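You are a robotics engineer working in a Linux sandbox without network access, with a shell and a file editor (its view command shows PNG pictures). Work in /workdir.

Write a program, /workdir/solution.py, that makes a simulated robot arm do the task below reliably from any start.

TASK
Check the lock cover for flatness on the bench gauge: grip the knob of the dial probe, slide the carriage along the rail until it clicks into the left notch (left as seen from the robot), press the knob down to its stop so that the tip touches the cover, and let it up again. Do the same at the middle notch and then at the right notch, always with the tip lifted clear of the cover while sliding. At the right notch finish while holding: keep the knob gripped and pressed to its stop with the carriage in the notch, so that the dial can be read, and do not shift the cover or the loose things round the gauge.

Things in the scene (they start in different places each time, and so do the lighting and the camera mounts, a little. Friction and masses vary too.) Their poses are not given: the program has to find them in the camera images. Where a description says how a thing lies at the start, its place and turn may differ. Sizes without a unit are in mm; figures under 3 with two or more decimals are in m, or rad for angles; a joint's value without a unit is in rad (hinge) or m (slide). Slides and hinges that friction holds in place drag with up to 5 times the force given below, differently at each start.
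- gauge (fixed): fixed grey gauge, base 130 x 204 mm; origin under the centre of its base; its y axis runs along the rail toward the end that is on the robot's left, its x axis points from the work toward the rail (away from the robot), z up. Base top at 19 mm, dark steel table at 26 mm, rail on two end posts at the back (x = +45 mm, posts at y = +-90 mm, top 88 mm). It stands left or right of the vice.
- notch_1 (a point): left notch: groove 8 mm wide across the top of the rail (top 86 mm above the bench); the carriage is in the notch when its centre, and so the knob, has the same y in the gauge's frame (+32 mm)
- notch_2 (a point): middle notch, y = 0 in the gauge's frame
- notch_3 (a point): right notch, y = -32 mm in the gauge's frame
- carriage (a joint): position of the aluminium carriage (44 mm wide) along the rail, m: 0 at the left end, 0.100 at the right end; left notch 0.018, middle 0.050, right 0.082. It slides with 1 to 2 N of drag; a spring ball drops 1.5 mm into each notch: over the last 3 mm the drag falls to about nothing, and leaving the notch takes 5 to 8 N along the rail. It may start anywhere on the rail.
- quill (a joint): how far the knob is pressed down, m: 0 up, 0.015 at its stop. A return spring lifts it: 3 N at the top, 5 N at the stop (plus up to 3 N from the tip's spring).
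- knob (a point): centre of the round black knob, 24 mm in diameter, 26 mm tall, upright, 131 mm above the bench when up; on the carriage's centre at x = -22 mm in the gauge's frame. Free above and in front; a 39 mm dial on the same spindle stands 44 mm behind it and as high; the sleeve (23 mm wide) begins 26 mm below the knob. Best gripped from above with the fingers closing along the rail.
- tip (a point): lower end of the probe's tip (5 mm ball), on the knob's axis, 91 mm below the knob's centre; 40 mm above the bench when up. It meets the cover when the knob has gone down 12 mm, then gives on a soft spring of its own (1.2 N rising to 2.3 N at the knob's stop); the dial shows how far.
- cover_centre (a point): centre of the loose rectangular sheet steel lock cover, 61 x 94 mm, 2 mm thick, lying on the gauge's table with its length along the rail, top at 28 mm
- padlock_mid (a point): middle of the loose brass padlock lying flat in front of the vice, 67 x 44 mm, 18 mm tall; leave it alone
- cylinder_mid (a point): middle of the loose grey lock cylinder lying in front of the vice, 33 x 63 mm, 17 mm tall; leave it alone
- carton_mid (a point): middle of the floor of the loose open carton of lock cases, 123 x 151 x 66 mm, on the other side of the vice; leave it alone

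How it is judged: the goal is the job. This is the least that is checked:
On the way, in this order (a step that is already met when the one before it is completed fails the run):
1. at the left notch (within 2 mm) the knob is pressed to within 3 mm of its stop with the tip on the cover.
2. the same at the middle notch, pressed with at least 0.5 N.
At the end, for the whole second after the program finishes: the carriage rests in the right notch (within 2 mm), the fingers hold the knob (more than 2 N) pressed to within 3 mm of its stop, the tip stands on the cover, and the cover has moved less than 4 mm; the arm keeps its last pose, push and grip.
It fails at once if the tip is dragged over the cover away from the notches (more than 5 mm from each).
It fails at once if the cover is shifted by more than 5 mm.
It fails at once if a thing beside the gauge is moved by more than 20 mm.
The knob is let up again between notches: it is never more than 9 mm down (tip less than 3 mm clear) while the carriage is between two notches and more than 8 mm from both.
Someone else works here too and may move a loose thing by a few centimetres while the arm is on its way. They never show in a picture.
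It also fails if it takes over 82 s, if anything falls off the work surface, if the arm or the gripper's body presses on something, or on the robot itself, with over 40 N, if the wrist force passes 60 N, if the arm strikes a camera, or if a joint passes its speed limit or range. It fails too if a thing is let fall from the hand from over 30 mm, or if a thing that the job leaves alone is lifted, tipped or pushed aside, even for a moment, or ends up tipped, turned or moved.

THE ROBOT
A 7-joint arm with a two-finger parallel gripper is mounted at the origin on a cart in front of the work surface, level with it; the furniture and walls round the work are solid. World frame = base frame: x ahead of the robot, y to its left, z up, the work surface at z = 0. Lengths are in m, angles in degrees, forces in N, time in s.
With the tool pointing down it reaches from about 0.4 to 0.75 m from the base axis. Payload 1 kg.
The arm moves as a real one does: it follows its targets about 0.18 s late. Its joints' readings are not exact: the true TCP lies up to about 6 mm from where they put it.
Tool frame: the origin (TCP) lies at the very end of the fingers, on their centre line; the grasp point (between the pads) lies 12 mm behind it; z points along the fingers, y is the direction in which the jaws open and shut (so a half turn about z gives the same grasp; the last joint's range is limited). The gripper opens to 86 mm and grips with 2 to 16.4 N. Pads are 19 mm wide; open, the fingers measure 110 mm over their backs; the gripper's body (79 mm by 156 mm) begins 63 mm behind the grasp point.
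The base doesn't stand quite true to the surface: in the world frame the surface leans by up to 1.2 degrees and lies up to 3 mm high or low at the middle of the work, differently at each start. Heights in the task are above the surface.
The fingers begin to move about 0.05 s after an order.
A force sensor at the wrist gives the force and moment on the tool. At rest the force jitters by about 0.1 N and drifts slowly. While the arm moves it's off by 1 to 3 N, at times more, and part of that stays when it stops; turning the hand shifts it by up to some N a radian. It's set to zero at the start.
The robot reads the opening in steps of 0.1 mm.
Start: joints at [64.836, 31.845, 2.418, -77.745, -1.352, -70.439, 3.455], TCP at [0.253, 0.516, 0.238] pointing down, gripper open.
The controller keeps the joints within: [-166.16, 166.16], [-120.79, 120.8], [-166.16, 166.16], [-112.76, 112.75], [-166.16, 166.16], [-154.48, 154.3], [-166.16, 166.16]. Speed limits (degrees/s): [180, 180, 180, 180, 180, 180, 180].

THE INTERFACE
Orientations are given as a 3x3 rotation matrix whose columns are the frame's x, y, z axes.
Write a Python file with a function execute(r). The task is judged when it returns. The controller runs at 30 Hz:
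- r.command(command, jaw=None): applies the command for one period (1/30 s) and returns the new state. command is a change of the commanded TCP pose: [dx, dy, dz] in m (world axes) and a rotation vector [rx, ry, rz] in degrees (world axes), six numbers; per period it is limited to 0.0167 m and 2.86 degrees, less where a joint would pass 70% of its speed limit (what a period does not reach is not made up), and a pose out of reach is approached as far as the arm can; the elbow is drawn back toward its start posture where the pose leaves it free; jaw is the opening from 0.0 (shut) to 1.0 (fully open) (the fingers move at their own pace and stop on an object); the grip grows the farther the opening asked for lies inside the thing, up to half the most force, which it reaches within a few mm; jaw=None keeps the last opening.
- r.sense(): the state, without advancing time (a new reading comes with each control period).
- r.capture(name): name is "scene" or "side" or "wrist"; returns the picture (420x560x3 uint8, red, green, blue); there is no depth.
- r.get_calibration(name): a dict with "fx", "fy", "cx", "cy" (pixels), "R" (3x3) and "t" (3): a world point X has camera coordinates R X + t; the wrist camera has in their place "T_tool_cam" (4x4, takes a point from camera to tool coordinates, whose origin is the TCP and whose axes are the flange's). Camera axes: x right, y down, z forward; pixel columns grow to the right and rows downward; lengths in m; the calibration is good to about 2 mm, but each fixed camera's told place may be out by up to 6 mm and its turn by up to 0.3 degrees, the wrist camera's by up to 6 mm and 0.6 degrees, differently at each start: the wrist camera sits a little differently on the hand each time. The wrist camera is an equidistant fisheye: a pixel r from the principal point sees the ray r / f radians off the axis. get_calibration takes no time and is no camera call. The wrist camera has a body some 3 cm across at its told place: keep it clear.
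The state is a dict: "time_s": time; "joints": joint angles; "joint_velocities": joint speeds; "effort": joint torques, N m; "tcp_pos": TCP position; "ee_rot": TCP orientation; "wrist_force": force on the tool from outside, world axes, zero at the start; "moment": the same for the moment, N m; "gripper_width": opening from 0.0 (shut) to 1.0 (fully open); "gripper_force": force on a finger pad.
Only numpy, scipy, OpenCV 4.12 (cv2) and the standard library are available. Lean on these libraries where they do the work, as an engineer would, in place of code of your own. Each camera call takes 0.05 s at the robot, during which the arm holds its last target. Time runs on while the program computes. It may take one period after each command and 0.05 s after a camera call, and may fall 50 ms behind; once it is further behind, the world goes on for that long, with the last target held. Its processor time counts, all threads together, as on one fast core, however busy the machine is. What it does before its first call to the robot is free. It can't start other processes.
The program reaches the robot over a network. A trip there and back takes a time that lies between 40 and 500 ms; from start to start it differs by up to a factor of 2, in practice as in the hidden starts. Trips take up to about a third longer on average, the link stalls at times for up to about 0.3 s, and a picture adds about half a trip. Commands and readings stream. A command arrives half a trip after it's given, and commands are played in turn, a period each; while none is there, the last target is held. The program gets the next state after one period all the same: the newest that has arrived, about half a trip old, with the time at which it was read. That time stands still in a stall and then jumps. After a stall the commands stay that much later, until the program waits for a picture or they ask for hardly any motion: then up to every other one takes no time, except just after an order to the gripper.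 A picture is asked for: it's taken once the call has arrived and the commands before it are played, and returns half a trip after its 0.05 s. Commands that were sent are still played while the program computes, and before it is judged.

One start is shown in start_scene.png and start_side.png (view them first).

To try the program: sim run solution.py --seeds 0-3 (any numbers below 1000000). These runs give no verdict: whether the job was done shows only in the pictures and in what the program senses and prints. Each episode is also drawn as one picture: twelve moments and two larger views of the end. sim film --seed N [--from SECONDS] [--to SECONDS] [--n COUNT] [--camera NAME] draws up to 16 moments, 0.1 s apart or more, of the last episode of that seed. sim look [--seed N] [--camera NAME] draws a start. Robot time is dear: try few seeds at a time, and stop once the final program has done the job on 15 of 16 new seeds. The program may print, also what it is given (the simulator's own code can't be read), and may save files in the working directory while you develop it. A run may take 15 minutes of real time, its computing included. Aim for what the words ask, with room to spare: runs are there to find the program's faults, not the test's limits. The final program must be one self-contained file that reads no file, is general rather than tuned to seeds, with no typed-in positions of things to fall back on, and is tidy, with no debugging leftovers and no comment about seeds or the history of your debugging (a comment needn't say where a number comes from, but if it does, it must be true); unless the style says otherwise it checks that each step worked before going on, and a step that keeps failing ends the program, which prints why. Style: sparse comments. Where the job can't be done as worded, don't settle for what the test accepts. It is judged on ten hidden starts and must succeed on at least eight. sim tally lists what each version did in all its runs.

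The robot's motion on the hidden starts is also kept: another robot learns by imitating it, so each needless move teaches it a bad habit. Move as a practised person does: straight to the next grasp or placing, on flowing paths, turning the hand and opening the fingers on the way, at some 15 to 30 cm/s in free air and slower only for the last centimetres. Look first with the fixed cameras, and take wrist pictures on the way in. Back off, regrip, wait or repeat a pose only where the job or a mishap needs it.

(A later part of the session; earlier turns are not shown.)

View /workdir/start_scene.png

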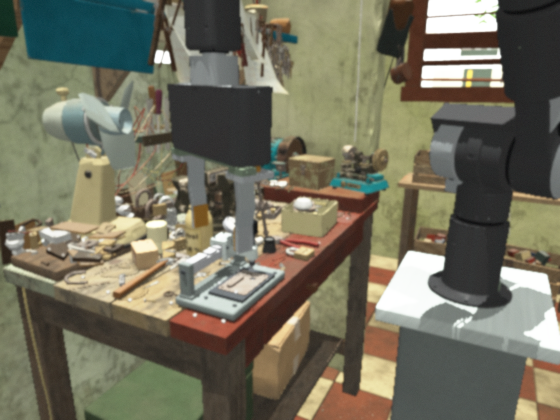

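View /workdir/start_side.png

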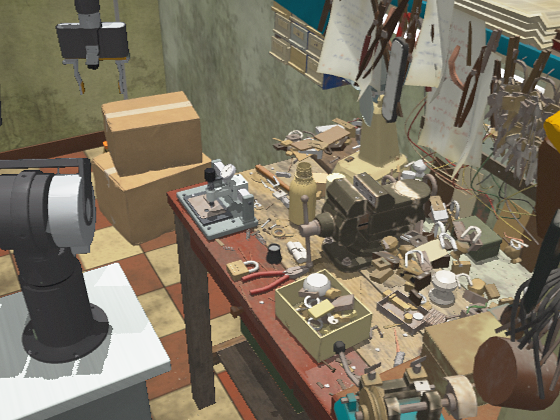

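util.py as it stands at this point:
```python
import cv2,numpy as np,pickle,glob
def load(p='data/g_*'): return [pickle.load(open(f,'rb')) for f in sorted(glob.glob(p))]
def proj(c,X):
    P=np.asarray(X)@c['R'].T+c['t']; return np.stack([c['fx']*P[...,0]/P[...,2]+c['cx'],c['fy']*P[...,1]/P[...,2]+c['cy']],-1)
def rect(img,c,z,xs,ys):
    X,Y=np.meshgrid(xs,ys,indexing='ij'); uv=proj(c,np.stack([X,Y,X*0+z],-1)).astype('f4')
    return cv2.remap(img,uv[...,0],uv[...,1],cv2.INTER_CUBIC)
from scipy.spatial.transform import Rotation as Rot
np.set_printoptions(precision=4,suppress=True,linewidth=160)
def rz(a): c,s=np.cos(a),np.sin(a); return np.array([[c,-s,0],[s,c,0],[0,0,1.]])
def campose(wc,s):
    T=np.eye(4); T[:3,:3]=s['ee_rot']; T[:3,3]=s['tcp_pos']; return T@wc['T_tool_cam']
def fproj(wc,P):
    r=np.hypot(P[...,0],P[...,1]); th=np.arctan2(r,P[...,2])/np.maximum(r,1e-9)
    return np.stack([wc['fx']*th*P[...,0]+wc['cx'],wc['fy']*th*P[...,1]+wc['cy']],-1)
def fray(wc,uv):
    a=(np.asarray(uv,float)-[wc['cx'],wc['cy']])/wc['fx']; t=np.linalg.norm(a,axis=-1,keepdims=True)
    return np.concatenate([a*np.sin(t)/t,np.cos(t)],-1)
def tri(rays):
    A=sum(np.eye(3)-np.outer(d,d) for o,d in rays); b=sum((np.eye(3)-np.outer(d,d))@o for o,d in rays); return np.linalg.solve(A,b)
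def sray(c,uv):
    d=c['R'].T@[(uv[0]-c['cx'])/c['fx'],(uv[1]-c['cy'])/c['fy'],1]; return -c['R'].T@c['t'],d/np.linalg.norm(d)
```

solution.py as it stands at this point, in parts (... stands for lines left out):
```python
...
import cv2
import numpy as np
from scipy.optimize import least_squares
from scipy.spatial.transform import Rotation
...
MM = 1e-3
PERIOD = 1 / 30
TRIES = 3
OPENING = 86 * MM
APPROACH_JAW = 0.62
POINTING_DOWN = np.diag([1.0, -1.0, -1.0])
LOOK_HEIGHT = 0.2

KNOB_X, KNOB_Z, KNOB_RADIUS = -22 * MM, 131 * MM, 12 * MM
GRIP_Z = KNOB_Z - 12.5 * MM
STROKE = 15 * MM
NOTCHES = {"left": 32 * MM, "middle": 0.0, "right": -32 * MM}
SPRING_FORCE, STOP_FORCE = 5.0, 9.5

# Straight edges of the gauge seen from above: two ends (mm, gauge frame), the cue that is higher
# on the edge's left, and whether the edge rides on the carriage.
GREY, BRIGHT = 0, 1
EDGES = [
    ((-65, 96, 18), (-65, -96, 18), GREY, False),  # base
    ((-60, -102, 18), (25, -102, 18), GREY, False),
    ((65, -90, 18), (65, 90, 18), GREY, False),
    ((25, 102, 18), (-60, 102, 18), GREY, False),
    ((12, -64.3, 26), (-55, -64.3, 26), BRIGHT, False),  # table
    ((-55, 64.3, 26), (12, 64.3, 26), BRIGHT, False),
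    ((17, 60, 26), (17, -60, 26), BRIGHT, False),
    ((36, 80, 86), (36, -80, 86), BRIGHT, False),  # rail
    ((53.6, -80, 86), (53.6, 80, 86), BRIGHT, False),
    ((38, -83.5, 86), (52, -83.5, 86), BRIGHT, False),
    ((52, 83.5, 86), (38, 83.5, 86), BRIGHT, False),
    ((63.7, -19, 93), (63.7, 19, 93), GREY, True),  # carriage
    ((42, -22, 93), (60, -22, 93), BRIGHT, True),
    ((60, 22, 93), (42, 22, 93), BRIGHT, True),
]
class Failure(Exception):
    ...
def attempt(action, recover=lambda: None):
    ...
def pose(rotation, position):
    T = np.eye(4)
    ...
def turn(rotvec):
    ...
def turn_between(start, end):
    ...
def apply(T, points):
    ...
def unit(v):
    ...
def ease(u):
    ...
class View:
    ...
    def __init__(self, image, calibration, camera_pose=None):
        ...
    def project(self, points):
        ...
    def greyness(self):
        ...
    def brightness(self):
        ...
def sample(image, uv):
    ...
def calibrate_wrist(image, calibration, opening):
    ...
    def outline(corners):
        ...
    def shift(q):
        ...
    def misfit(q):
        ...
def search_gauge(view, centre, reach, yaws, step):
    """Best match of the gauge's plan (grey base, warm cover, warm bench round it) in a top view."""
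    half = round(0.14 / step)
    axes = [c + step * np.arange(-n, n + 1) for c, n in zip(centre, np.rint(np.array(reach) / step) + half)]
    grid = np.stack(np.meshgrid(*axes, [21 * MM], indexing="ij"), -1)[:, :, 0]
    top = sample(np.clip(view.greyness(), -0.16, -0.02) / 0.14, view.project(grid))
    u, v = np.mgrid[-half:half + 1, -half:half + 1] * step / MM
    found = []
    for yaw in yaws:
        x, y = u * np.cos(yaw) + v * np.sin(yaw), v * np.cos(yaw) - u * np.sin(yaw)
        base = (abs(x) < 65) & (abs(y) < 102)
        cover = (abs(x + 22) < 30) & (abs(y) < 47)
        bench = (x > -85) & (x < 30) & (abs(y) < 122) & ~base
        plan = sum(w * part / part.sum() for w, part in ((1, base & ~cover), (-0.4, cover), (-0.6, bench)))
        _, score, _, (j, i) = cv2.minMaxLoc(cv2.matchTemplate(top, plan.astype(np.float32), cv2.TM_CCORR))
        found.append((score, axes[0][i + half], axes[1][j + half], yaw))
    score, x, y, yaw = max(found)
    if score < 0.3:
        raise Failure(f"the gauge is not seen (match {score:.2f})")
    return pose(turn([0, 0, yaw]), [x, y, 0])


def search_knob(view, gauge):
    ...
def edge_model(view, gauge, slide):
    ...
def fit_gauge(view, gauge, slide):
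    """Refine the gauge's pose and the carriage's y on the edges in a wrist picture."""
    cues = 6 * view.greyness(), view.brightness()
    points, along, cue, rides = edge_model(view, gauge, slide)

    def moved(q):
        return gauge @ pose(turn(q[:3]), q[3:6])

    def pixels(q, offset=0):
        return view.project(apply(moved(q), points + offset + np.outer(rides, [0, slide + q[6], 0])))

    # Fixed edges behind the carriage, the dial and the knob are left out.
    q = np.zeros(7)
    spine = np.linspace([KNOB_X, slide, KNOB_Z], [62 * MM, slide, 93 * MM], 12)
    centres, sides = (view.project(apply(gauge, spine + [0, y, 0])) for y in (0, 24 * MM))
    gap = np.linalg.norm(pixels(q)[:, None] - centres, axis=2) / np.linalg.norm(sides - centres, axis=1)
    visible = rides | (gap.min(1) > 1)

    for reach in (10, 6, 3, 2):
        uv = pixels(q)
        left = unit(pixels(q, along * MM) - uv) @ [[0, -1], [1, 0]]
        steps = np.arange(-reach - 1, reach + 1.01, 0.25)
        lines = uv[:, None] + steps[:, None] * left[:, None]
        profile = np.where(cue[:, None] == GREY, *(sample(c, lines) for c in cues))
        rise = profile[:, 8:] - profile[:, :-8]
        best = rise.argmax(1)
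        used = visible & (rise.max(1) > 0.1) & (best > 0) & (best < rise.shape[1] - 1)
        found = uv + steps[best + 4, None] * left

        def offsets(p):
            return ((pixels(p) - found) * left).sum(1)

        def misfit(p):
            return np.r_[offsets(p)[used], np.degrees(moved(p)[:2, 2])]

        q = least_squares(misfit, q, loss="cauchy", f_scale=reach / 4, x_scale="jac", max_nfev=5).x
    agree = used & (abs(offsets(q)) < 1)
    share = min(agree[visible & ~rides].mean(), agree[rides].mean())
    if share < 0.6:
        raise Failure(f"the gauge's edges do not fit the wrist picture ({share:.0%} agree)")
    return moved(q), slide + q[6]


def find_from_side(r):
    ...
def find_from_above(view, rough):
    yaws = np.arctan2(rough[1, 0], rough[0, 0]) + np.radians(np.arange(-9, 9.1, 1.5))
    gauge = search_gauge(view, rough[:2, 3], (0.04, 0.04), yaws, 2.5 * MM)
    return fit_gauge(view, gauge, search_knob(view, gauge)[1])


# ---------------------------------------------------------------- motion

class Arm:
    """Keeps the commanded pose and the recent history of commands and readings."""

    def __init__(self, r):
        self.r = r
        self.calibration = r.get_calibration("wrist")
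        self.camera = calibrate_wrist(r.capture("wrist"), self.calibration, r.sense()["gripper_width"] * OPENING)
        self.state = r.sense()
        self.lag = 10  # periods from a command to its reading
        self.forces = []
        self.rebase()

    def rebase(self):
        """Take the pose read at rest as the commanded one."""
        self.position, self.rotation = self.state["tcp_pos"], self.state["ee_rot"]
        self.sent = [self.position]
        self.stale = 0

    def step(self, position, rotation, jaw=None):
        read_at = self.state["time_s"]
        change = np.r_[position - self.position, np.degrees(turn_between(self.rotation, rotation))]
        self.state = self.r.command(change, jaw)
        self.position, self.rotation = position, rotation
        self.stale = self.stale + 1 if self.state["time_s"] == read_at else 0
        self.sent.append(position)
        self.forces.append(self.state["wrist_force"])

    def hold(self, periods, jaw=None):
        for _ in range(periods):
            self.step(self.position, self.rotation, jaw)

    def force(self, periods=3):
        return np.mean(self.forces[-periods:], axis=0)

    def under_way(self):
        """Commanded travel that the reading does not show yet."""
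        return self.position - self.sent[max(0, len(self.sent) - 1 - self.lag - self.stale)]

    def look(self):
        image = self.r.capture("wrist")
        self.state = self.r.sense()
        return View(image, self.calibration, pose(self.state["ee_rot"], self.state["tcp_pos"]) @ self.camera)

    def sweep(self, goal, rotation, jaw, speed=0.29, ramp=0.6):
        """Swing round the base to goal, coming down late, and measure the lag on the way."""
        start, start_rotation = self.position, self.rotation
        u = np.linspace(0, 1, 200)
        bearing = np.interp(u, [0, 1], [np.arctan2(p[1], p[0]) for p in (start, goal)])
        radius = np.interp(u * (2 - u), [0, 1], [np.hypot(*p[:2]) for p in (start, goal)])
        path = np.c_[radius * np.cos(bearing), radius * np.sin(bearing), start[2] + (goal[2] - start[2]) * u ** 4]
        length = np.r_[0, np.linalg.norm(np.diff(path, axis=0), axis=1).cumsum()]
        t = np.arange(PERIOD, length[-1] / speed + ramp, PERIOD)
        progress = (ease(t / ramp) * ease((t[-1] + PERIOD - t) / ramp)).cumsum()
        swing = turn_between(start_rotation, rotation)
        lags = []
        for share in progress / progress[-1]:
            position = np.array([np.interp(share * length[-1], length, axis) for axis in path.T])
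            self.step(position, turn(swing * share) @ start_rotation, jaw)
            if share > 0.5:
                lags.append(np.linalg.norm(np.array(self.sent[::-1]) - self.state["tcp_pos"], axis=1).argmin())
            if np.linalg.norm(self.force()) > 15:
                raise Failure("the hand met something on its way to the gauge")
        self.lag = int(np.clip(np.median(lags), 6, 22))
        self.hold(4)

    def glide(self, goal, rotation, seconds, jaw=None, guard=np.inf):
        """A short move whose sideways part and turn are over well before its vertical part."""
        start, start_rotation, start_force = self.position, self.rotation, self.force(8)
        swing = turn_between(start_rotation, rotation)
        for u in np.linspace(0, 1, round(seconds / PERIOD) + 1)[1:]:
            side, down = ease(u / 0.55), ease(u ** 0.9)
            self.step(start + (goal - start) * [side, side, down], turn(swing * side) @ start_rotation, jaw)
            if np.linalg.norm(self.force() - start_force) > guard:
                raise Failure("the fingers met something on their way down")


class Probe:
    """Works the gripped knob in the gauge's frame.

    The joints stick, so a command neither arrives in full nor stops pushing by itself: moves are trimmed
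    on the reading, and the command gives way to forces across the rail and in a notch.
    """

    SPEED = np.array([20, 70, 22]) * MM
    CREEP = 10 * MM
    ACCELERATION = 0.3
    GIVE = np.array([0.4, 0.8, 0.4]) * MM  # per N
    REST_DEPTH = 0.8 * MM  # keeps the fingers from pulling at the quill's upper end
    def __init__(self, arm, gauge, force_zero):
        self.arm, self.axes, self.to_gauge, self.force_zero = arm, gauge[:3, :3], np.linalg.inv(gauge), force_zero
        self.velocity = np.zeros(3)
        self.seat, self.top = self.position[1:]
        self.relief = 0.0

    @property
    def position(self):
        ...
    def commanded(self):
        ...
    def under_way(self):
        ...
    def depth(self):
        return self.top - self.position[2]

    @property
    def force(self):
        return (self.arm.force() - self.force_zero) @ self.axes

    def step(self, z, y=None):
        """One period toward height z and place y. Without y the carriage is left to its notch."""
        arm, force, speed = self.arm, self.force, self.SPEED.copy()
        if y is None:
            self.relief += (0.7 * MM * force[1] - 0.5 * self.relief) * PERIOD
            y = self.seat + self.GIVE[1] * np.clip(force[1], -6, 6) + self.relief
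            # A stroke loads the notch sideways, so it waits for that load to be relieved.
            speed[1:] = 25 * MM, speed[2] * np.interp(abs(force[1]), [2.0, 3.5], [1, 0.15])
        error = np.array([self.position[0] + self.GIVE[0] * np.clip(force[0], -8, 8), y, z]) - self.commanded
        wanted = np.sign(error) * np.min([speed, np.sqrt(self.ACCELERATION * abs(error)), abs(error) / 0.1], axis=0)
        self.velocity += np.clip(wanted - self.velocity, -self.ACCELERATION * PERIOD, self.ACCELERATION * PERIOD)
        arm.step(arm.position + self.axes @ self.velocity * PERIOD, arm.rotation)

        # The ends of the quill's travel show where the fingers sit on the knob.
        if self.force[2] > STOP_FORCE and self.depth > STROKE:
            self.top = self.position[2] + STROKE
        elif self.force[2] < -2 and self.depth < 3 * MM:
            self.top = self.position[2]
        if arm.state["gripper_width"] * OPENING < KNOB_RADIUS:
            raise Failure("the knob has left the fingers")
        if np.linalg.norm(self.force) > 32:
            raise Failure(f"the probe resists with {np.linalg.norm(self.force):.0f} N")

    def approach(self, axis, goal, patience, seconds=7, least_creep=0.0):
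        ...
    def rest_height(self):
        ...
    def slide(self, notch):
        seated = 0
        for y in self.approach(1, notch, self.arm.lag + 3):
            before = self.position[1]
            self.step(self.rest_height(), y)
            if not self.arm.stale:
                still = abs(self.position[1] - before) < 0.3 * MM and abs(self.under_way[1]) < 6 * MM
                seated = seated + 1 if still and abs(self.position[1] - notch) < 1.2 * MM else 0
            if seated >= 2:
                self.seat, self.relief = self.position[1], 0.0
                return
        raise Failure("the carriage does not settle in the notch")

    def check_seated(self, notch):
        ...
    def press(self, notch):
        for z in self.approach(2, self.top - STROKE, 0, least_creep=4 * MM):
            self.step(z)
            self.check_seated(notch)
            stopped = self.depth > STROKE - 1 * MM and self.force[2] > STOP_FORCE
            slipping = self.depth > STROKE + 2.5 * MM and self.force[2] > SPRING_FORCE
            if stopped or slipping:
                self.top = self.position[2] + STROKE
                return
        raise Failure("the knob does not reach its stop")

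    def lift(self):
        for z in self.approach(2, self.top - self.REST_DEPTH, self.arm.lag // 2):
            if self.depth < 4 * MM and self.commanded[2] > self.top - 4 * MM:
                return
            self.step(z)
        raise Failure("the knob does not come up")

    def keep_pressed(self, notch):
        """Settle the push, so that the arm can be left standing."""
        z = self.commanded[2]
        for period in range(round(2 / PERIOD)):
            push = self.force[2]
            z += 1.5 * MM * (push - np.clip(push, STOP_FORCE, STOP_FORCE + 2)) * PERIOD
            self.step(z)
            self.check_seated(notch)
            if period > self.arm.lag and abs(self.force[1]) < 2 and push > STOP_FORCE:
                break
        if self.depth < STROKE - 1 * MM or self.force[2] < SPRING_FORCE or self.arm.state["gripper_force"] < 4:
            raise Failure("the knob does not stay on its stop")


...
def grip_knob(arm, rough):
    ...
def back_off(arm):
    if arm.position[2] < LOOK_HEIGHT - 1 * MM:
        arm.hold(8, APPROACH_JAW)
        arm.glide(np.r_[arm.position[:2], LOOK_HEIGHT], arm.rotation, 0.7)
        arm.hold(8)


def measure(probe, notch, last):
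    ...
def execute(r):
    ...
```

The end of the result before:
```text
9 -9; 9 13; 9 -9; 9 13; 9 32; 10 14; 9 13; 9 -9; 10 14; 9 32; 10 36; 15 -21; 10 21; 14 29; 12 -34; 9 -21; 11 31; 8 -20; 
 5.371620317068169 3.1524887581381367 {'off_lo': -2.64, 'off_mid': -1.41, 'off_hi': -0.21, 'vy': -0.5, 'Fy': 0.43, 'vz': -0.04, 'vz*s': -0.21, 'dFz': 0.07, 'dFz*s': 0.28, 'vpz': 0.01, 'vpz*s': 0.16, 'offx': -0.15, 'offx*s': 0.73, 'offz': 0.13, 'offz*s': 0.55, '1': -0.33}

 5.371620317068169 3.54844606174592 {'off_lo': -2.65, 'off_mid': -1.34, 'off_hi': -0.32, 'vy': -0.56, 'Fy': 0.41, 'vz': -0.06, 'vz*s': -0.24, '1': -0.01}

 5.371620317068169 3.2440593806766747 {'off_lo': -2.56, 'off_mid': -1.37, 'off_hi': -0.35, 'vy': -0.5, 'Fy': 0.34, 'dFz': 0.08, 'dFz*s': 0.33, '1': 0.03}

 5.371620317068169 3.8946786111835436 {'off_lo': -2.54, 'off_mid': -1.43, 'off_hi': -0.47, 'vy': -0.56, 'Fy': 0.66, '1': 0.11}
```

```bash
cd /workdir; python3 - <<'E'
s=open('solution.py').read()
def rep(a,b):
    global s
    assert s.count(a)==1,a
    s=s.replace(a,b)
rep("SPRING_FORCE, STOP_FORCE = 5.0, 9.5","SPRING_FORCE, STOP_FORCE, HOLD_FORCE = 5.0, 8.5, 11.0")
rep("[0.4, 0.8, 0.4]","[0.4, 1.0, 0.4]")
rep("""        self.relief = 0.0

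    @property
    def position""","""        self.given = [0.0]  # commanded y beyond the seat, per period

    @property
    def position""")
rep('''    def step(self, z, y=None):''','''    def coming_side_force(self):
        """The force along the rail once the commands under way have acted.

        An offset pushes like a spring, and under a light load the servos build on it as time passes.
        """
        given = np.array(self.given[-self.arm.lag - self.arm.stale - 3:]) / MM
        build_up = np.interp(np.linalg.norm(self.force), [3, 8], [2.6, 0.3])
        return self.force[1] - 0.5 * (given[-1] - given[0]) - build_up * given.sum() * PERIOD

    def step(self, z, y=None):''')
rep('''            self.relief += (0.7 * MM * force[1] - 0.5 * self.relief) * PERIOD
            y = self.seat + self.GIVE[1] * np.clip(force[1], -6, 6) + self.relief
            # A stroke loads the notch sideways, so it waits for that load to be relieved.
            speed[1:] = 25 * MM, speed[2] * np.interp(abs(force[1]), [2.0, 3.5], [1, 0.15])
''','''            self.given.append(self.commanded[1] - self.seat)
            y, speed[1] = self.seat + self.GIVE[1] * np.clip(self.coming_side_force(), -5, 5), 25 * MM
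            # A stroke loads the notch sideways, so it slows until that load is relieved.
            if z < self.commanded[2] or force[2] < SPRING_FORCE:
                speed[2] *= np.interp(abs(force[1]), [2.0, 3.5], [1, 0.15])
''')
rep("self.seat, self.relief = self.position[1], 0.0","self.seat, self.given = self.position[1], [0.0]")
rep("self.top - STROKE, 0, least_creep=4 * MM","self.top - STROKE, 2, least_creep=3 * MM")
rep("self.depth > STROKE - 1 * MM and self.force[2] > STOP_FORCE","self.depth > STROKE - 0.7 * MM and self.force[2] > STOP_FORCE")
rep('''        z = self.commanded[2]
        for period in range(round(2 / PERIOD)):
            push = self.force[2]
            z += 1.5 * MM * (push - np.clip(push, STOP_FORCE, STOP_FORCE + 2)) * PERIOD
            self.step(z)
            self.check_seated(notch)
            if period > self.arm.lag and abs(self.force[1]) < 2 and push > STOP_FORCE:
                break
''','''        z = self.commanded[2]
        for period in range(round(2 / PERIOD)):
            _, side, push = self.force
            z -= 1.5 * MM * PERIOD * (push < HOLD_FORCE)
            self.seat += 0.8 * MM * PERIOD * np.clip(side, -3, 3)
            self.step(z)
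            self.check_seated(notch)
            if period > self.arm.lag and abs(side) < 2.5 and push > HOLD_FORCE:
                break
''')
open('solution.py','w').write(s)
E
cat solution.py tail.txt > dev.py; for s in 2 7 9 10; do sim run dev.py --seeds $s-$s | grep -E "seed.*(ran|fail)|Try|Stop|lag|rror"; done; python3 rep.py 4
```

View /workdir/m.png

```text
seed 2: ran (19.07 s)
    lag 10 zero [-0.9 -0.1 -0.1] gauge [ 0.456 -0.228 -0.007]
seed 7: ran (24.53 s)
    lag 14 zero [-0.4 -0.9  0. ] gauge [ 0.458 -0.255 -0.006]
seed 9: ran (20.1 s)
    lag 11 zero [-0.5 -0.8  0.3] gauge [ 0.472 -0.205 -0.003]
seed 10: ran (19.25 s, 0.05 s of it while the program computed)
    lag 12 zero [0.9 0.4 1. ] gauge [0.456 0.191 0.   ]
[ 0.46 -0.23] y0 -37 t 16.2 pressFy -1.7..3.1 dy 0.4 Fz -2.8..16.3 Fx 4 slideFy 5.5 depth 4.0 after Fy 2.4 Fz 13.7..16.3 z 99.8 ev 9
[ 0.46 -0.25] y0 -47 t 21.6 pressFy -3.0..4.8 dy 0.6 Fz -7.8..18.6 Fx 6 slideFy 7.8 depth 2.5 after Fy 2.8 Fz 16.1..18.4 z 99.3 ev 9
[ 0.47 -0.2 ] y0 -28 t 17.2 pressFy -2.9..5.1 dy 0.5 Fz -5.3..19.8 Fx 4 slideFy 6.7 depth 3.5 after Fy 2.6 Fz 16.7..19.8 z 100.1 ev 9
[0.46 0.19] y0 -34 t 16.4 pressFy -5.8..2.3 dy 0.8 Fz -1.9..18.9 Fx 5 slideFy 7.4 depth 3.7 after Fy 1.4 Fz 16.8..18.2 z 100.9 ev 9
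```

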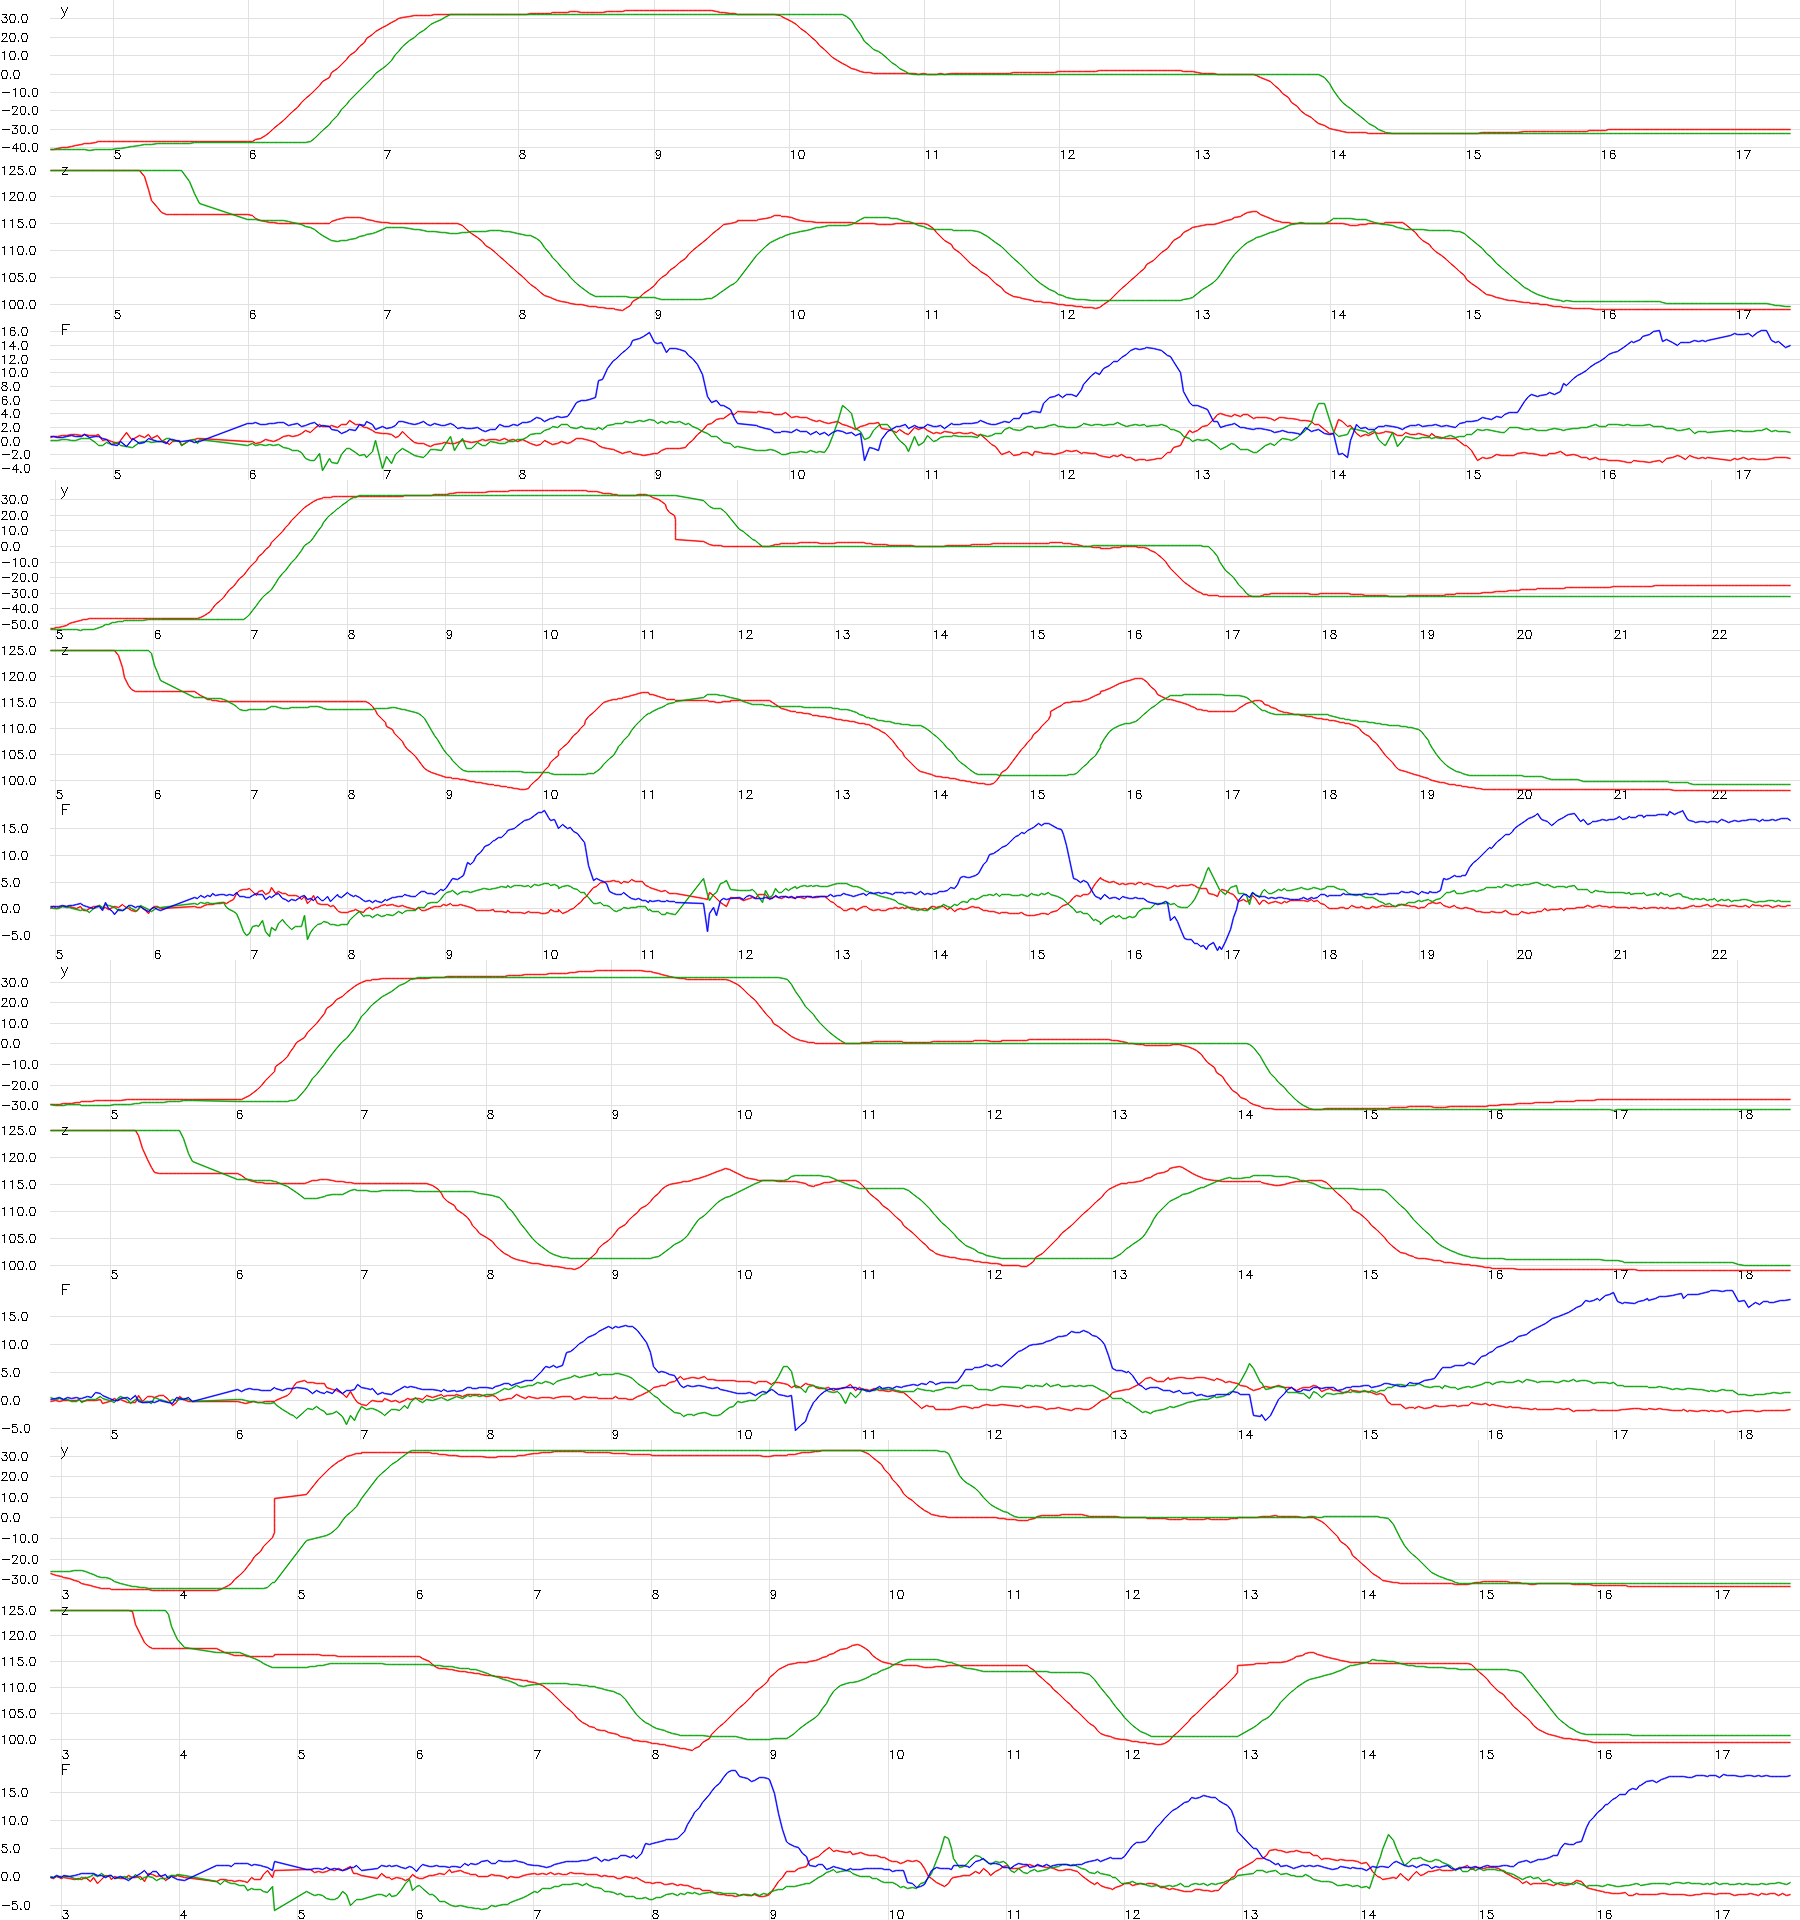

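```bash
cd /workdir; python3 - <<'E'
s=open('solution.py').read()
def rep(a,b):
    global s
    assert s.count(a)==1,a
    s=s.replace(a,b)
rep("[0.4, 1.0, 0.4]","[0.4, 1.3, 0.4]")
rep("""        self.given = [0.0]  # commanded y beyond the seat, per period
""","""        self.given = [0.0]  # how far the command has given way along the rail, per period
        # Pressing draws the hand outward from the base; the stroke is slanted to cancel that along the rail.
        self.slant = -0.3 * unit(arm.position[:2]) @ self.axes[:2, 1]
""")
rep('''            self.given.append(self.commanded[1] - self.seat)
            y, speed[1] = self.seat + self.GIVE''','''            centre = self.seat + self.slant * np.clip(self.top - self.commanded[2], 0, STROKE)
            self.given.append(self.commanded[1] - centre)
            y, speed[1] = centre + self.GIVE''')
open('solution.py','w').write(s)
E
cat solution.py tail.txt > dev.py; for s in 3 7 9 10; do sim run dev.py --seeds $s-$s | grep -E "seed.*(ran|fail)|Try|Stop|lag|rror"; done; python3 rep.py 4
```

View /workdir/m.png

```text
seed 3: ran (20.24 s, 0.05 s of it while the program computed)
    lag 9 zero [ 0.2 -0.6 -0.7] gauge [ 0.462 -0.237 -0.006]
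seed 7: ran (23.35 s, 0.05 s of it while the program computed)
    lag 14 zero [-0.3 -0.8 -0.1] gauge [ 0.458 -0.255 -0.006]
seed 9: ran (19.67 s)
    lag 11 zero [-0.5 -0.8  0.3] gauge [ 0.472 -0.205 -0.003]
seed 10: ran (19.23 s)
    lag 12 zero [1.  0.3 1.1] gauge [0.456 0.191 0.   ]
[ 0.46 -0.24] y0 -47 t 17.5 pressFy -4.6..4.1 dy 0.7 Fz -5.5..17.4 Fx 5 slideFy 7.4 depth 3.4 after Fy 0.9 Fz 14.3..17.4 z 100.2 ev 9
[ 0.46 -0.25] y0 -47 t 20.5 pressFy -4.6..5.1 dy 0.6 Fz -9.4..18.7 Fx 5 slideFy 7.4 depth 2.5 after Fy 0.9 Fz 15.8..18.7 z 99.7 ev 9
[ 0.47 -0.2 ] y0 -28 t 16.8 pressFy -4.4..2.4 dy 0.6 Fz -4.4..19.9 Fx 5 slideFy 6.4 depth 3.5 after Fy 1.8 Fz 16.6..19.9 z 100.1 ev 9
[0.46 0.19] y0 -35 t 16.4 pressFy -5.6..3.4 dy 0.8 Fz -5.1..18.8 Fx 5 slideFy 7.9 depth 4.1 after Fy 1.7 Fz 16.4..17.0 z 101.1 ev 9
```

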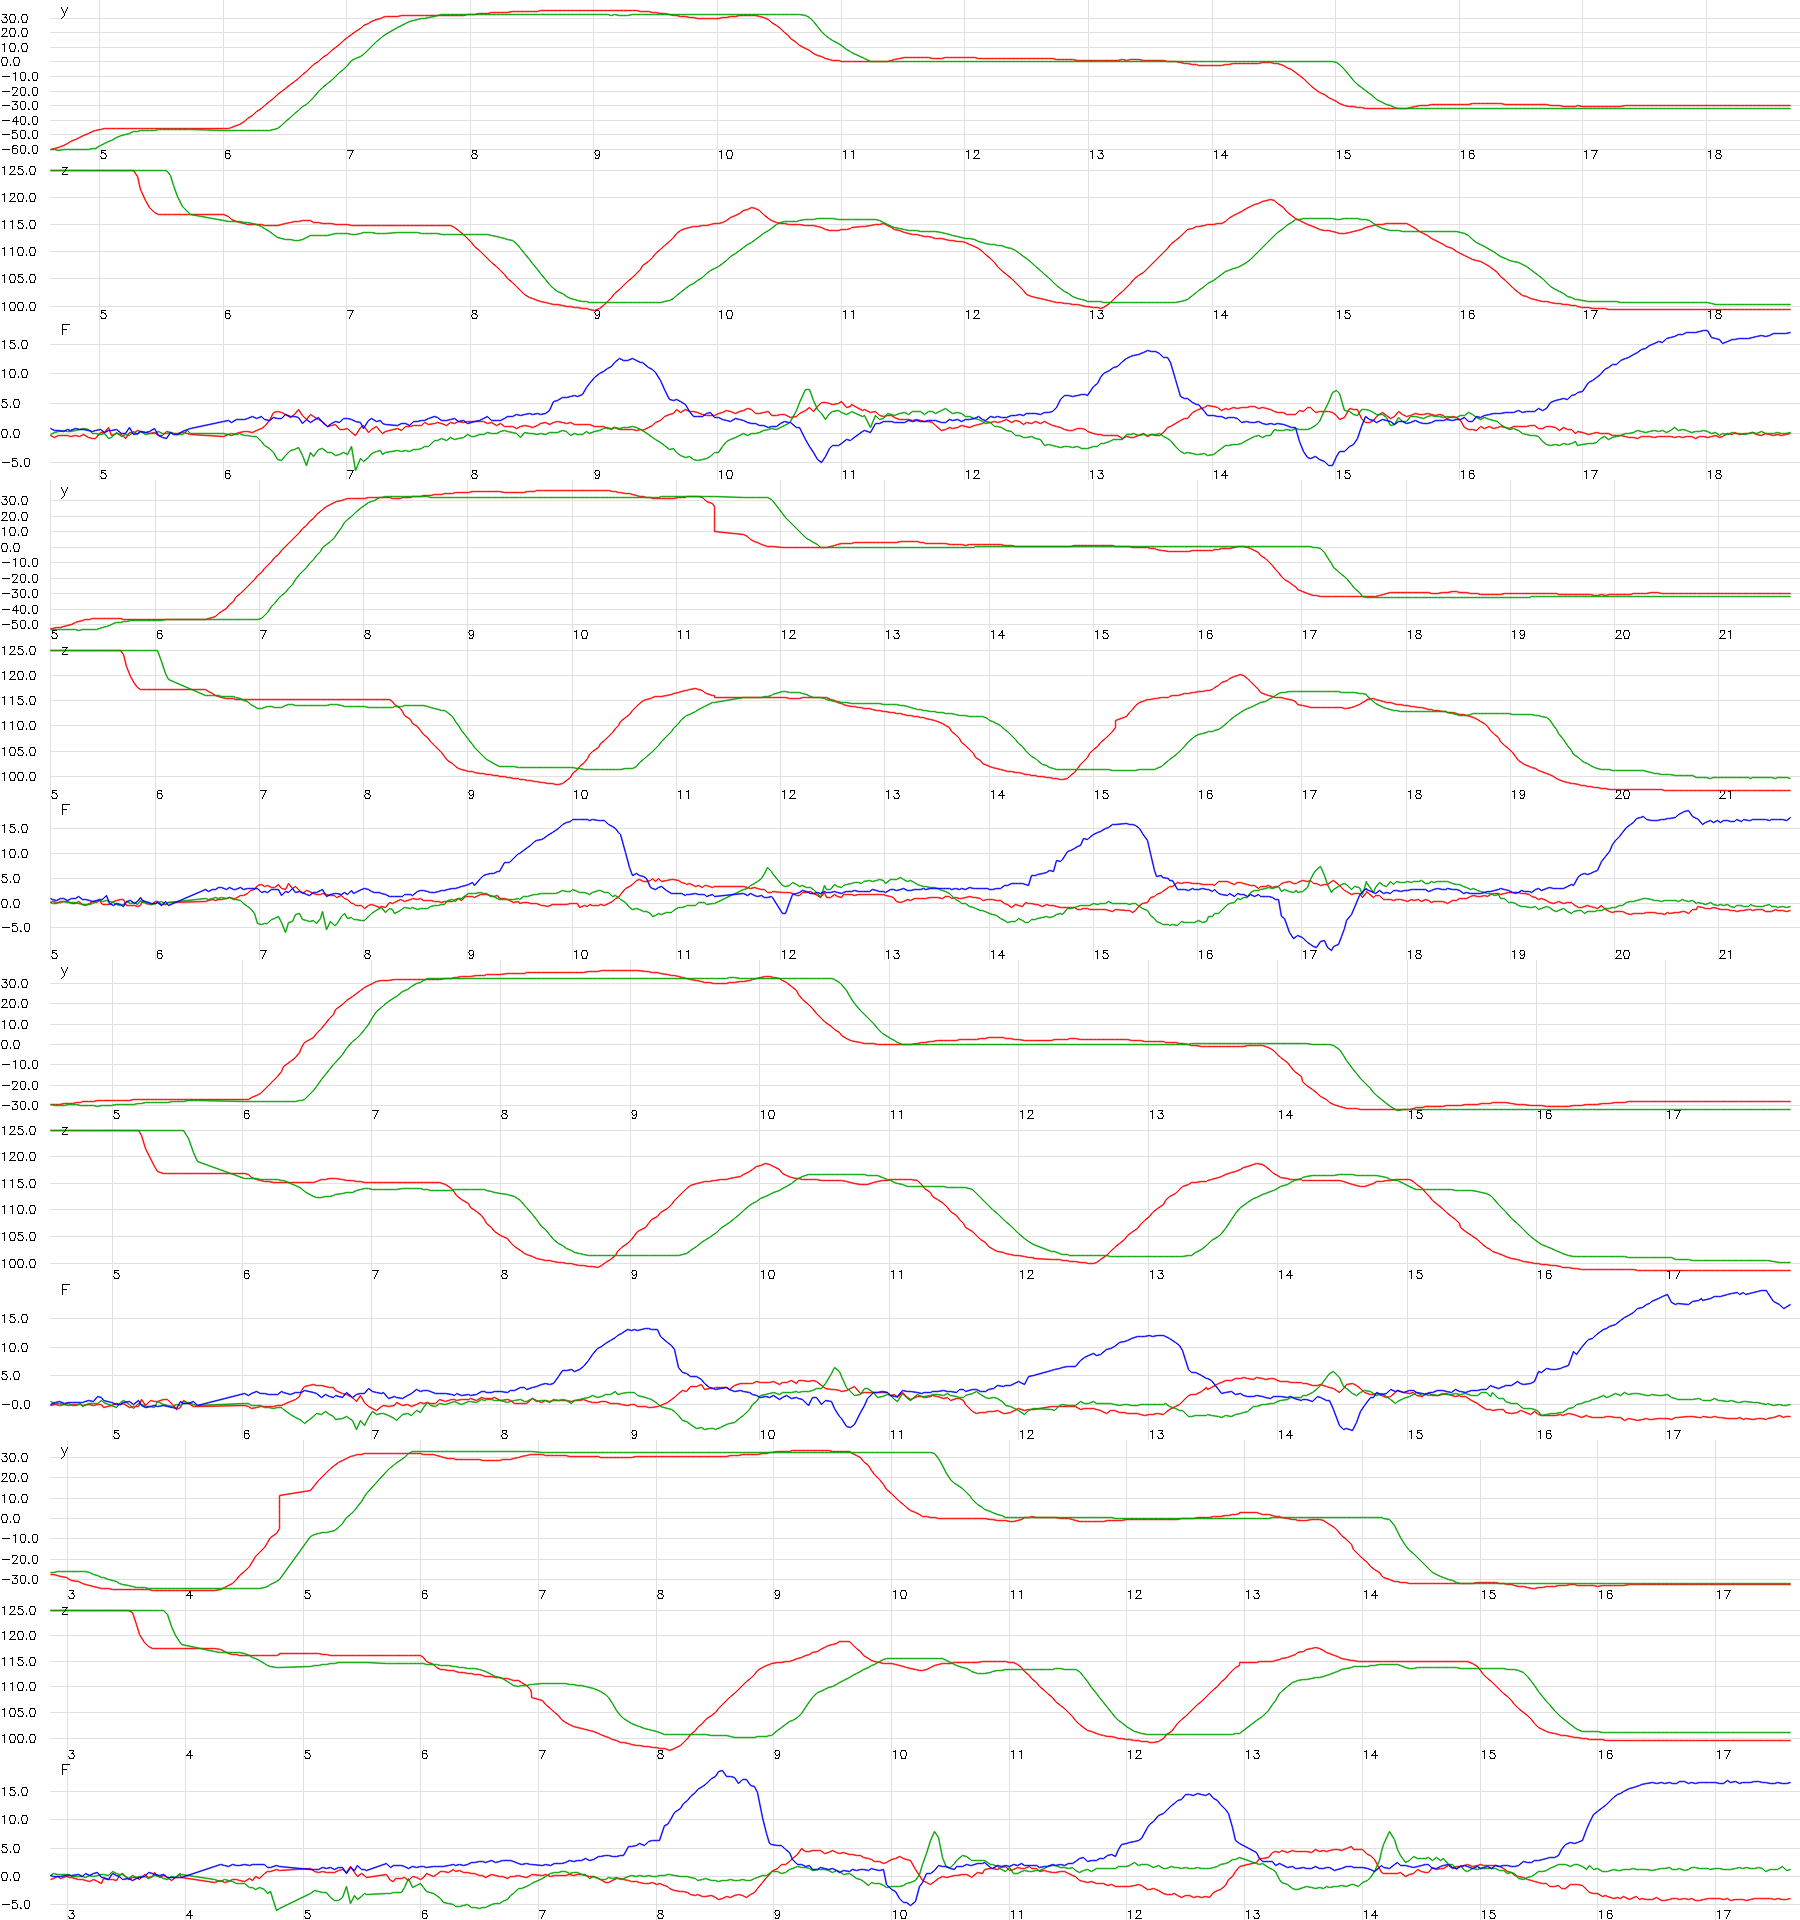

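```bash
cd /workdir; python3 - <<'E'
s=open('solution.py').read()
def rep(a,b):
    global s
    assert s.count(a)==1,a
    s=s.replace(a,b)
rep("-0.3 * unit","-0.2 * unit")
rep('''            centre = self.seat + self.slant * np.clip(self.top - self.commanded[2], 0, STROKE)
''','''            pressing = z < self.top - STROKE / 2
            centre = self.seat + pressing * self.slant * np.clip(self.top - self.commanded[2], 0, STROKE)
''')
rep("if z < self.commanded[2] or force[2]","if pressing or force[2]")
rep("self.arm.lag // 2)","self.arm.lag - 2)")
rep("LOOK_HEIGHT - 1 * MM","LOOK_HEIGHT - 10 * MM")
open('solution.py','w').write(s)
E
mkdir -p looks; for s in $(seq 100 139); do for c in side wrist; do f=$(sim look --seed $s --camera $c | awk '{print $2}'); mv $f looks/${c}_$s.png; done; done
cat > t3.py <<'E'
from util import *
import types
src=open('solution.py').read().replace("    if score < 0.3:","    LOG['score']=score\n    if score < 0.3:").replace("    if share < 0.6:","    LOG['share']=share\n    if share < 0.6:")
S=types.ModuleType('S');S.LOG={};exec(src,S.__dict__)
g=load()[2];I=[];sc=[];E=[]
for s in range(100,140):
    im=cv2.imread('looks/side_%d.png'%s)[:,:,::-1]; v=S.View(im,g['side_c'])
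    G=S.search_gauge(v,(.55,0),(.2,.45),np.radians(np.arange(-45,46,3)),.004); k=S.search_knob(v,G); sc.append(S.LOG['score'])
    z=cv2.resize(im[:,:,::-1],None,fx=1.6,fy=1.6); W=lambda P:(v.project(S.apply(G,P))*1.6).astype('i4')
    cv2.polylines(z,[W([[-.065,-.102,.019],[.065,-.102,.019],[.065,.102,.019],[-.065,.102,.019]])],True,(0,255,0)); cv2.circle(z,tuple(W(k)),3,(0,0,255),-1)
    u,w=W([0,0,.06]); I.append(z[w-110:w+110,u-110:u+110])
    try: E.append((S.calibrate_wrist(cv2.imread('looks/wrist_%d.png'%s)[:,:,::-1],g['wrist_c'],.086)@np.linalg.inv(g['wrist_c']['T_tool_cam']))[:3,3]*1000)
    except S.Failure as e: print(s,e)
print(np.round(sc,2)); print(np.min(E,0),np.max(E,0))
cv2.imwrite('m.png',np.vstack([np.hstack(I[i:i+8]) for i in range(0,40,8)]))
rng=np.random.default_rng(0);seen=set()
for d in load('data/h_*')[::-1]:
    key=tuple(d['G'][:2,3].round(2))+(round(d['Tc'][0,3],4),)
    if key in seen: continue
    seen.add(key); im,s,_=d['pics'][2]; out=[];sh=[];scs=[]
    for i in range(12):
        im2=im if i==0 else np.clip(im*rng.uniform(.7,1.2)*rng.uniform(.94,1.06,3),0,255)
        v=S.View(im2,d['wc'],S.pose(s['ee_rot'],s['tcp_pos'])@d['Tc']); yaw=np.arctan2(d['G'][1,0],d['G'][0,0])
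        try: G,sl=S.find_from_above(v,S.pose(rz(yaw+rng.uniform(-.1,.1)),d['G'][:3,3]+rng.uniform(-.03,.03,3))); out.append(S.apply(G,[-.022,sl,.131])*1000)
        except S.Failure as e: print(e)
        sh.append(S.LOG['share']);scs.append(S.LOG['score'])
        if i==0: G0,s0=G,sl
    im,s,_=d['pics'][3]; G2,s2=S.fit_gauge(S.View(im,d['wc'],S.pose(s['ee_rot'],s['tcp_pos'])@d['Tc']),G0,s0)
    print(key[:2],'spread',np.ptp(out,axis=0).round(1),'score %.2f share %.2f grip share %.2f'%(min(scs),min(sh),S.LOG['share']),'tcp-knob',((S.apply(np.linalg.inv(G2),s['tcp_pos'])-[-.022,s2,.1185])*1000).round(1))
E
OMP_NUM_THREADS=1 python3 t3.py
```

View /workdir/m.png

```text
[0.65 0.67 0.62 0.56 0.56 0.66 0.56 0.62 0.59 0.58 0.62 0.69 0.58 0.62 0.64 0.6  0.62 0.61 0.6  0.53 0.64 0.61 0.6  0.6  0.6  0.6  0.63 0.6  0.61 0.64 0.6
 0.64 0.58 0.65 0.65 0.66 0.56 0.63 0.65 0.63]
[-4.7768 -5.1939 -4.9193] [6.6189 7.4888 4.1279]
(np.float64(0.46), np.float64(0.19)) spread [0.1 0.1 0.2] score 0.53 share 0.90 grip share 0.89 tcp-knob [ 0.6 -0.3 -1.6]
(np.float64(0.47), np.float64(-0.2)) spread [0.  0.  0.1] score 0.54 share 0.93 grip share 0.93 tcp-knob [ 2.2 -0.1 -2.4]
(np.float64(0.46), np.float64(-0.25)) spread [0.1 0.  0.1] score 0.49 share 0.93 grip share 0.92 tcp-knob [ 0.4 -0.3 -2.3]
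(np.float64(0.46), np.float64(-0.24)) spread [0.  0.1 0.1] score 0.51 share 0.80 grip share 0.86 tcp-knob [ 1.1 -0.2 -2.6]
(np.float64(0.46), np.float64(-0.23)) spread [0.  0.1 0.1] score 0.56 share 0.84 grip share 0.87 tcp-knob [ 0.7 -0.3 -2.6]
(np.float64(0.45), np.float64(0.18)) spread [0.1 0.1 0.1] score 0.54 share 0.87 grip share 0.87 tcp-knob [ 1.  -0.3 -1.6]
(np.float64(0.46), np.float64(0.25)) spread [0.1 0.  0.1] score 0.59 share 0.80 grip share 0.79 tcp-knob [ 0.6 -0.2 -0. ]
(np.float64(0.44), np.float64(-0.23)) spread [0.1 0.1 0.1] score 0.55 share 0.84 grip share 0.94 tcp-knob [ 2.  -0.1 -2.2]
(np.float64(0.44), np.float64(0.17)) spread [0.  0.1 0. ] score 0.55 share 0.97 grip share 0.91 tcp-knob [ 0.1 -0.1 -1.8]
(np.float64(0.46), np.float64(-0.22)) spread [0.  0.1 0.1] score 0.52 share 0.87 grip share 0.96 tcp-knob [ 0.6 -0.3 -0.1]
(np.float64(0.46), np.float64(0.24)) spread [0.1 0.1 0.1] score 0.48 share 0.96 grip share 0.90 tcp-knob [ 0.8 -0.  -1.7]
(np.float64(0.45), np.float64(-0.24)) spread [0.1 0.  0.1] score 0.54 share 0.90 grip share 0.91 tcp-knob [ 0.7 -0.3 -2. ]
```

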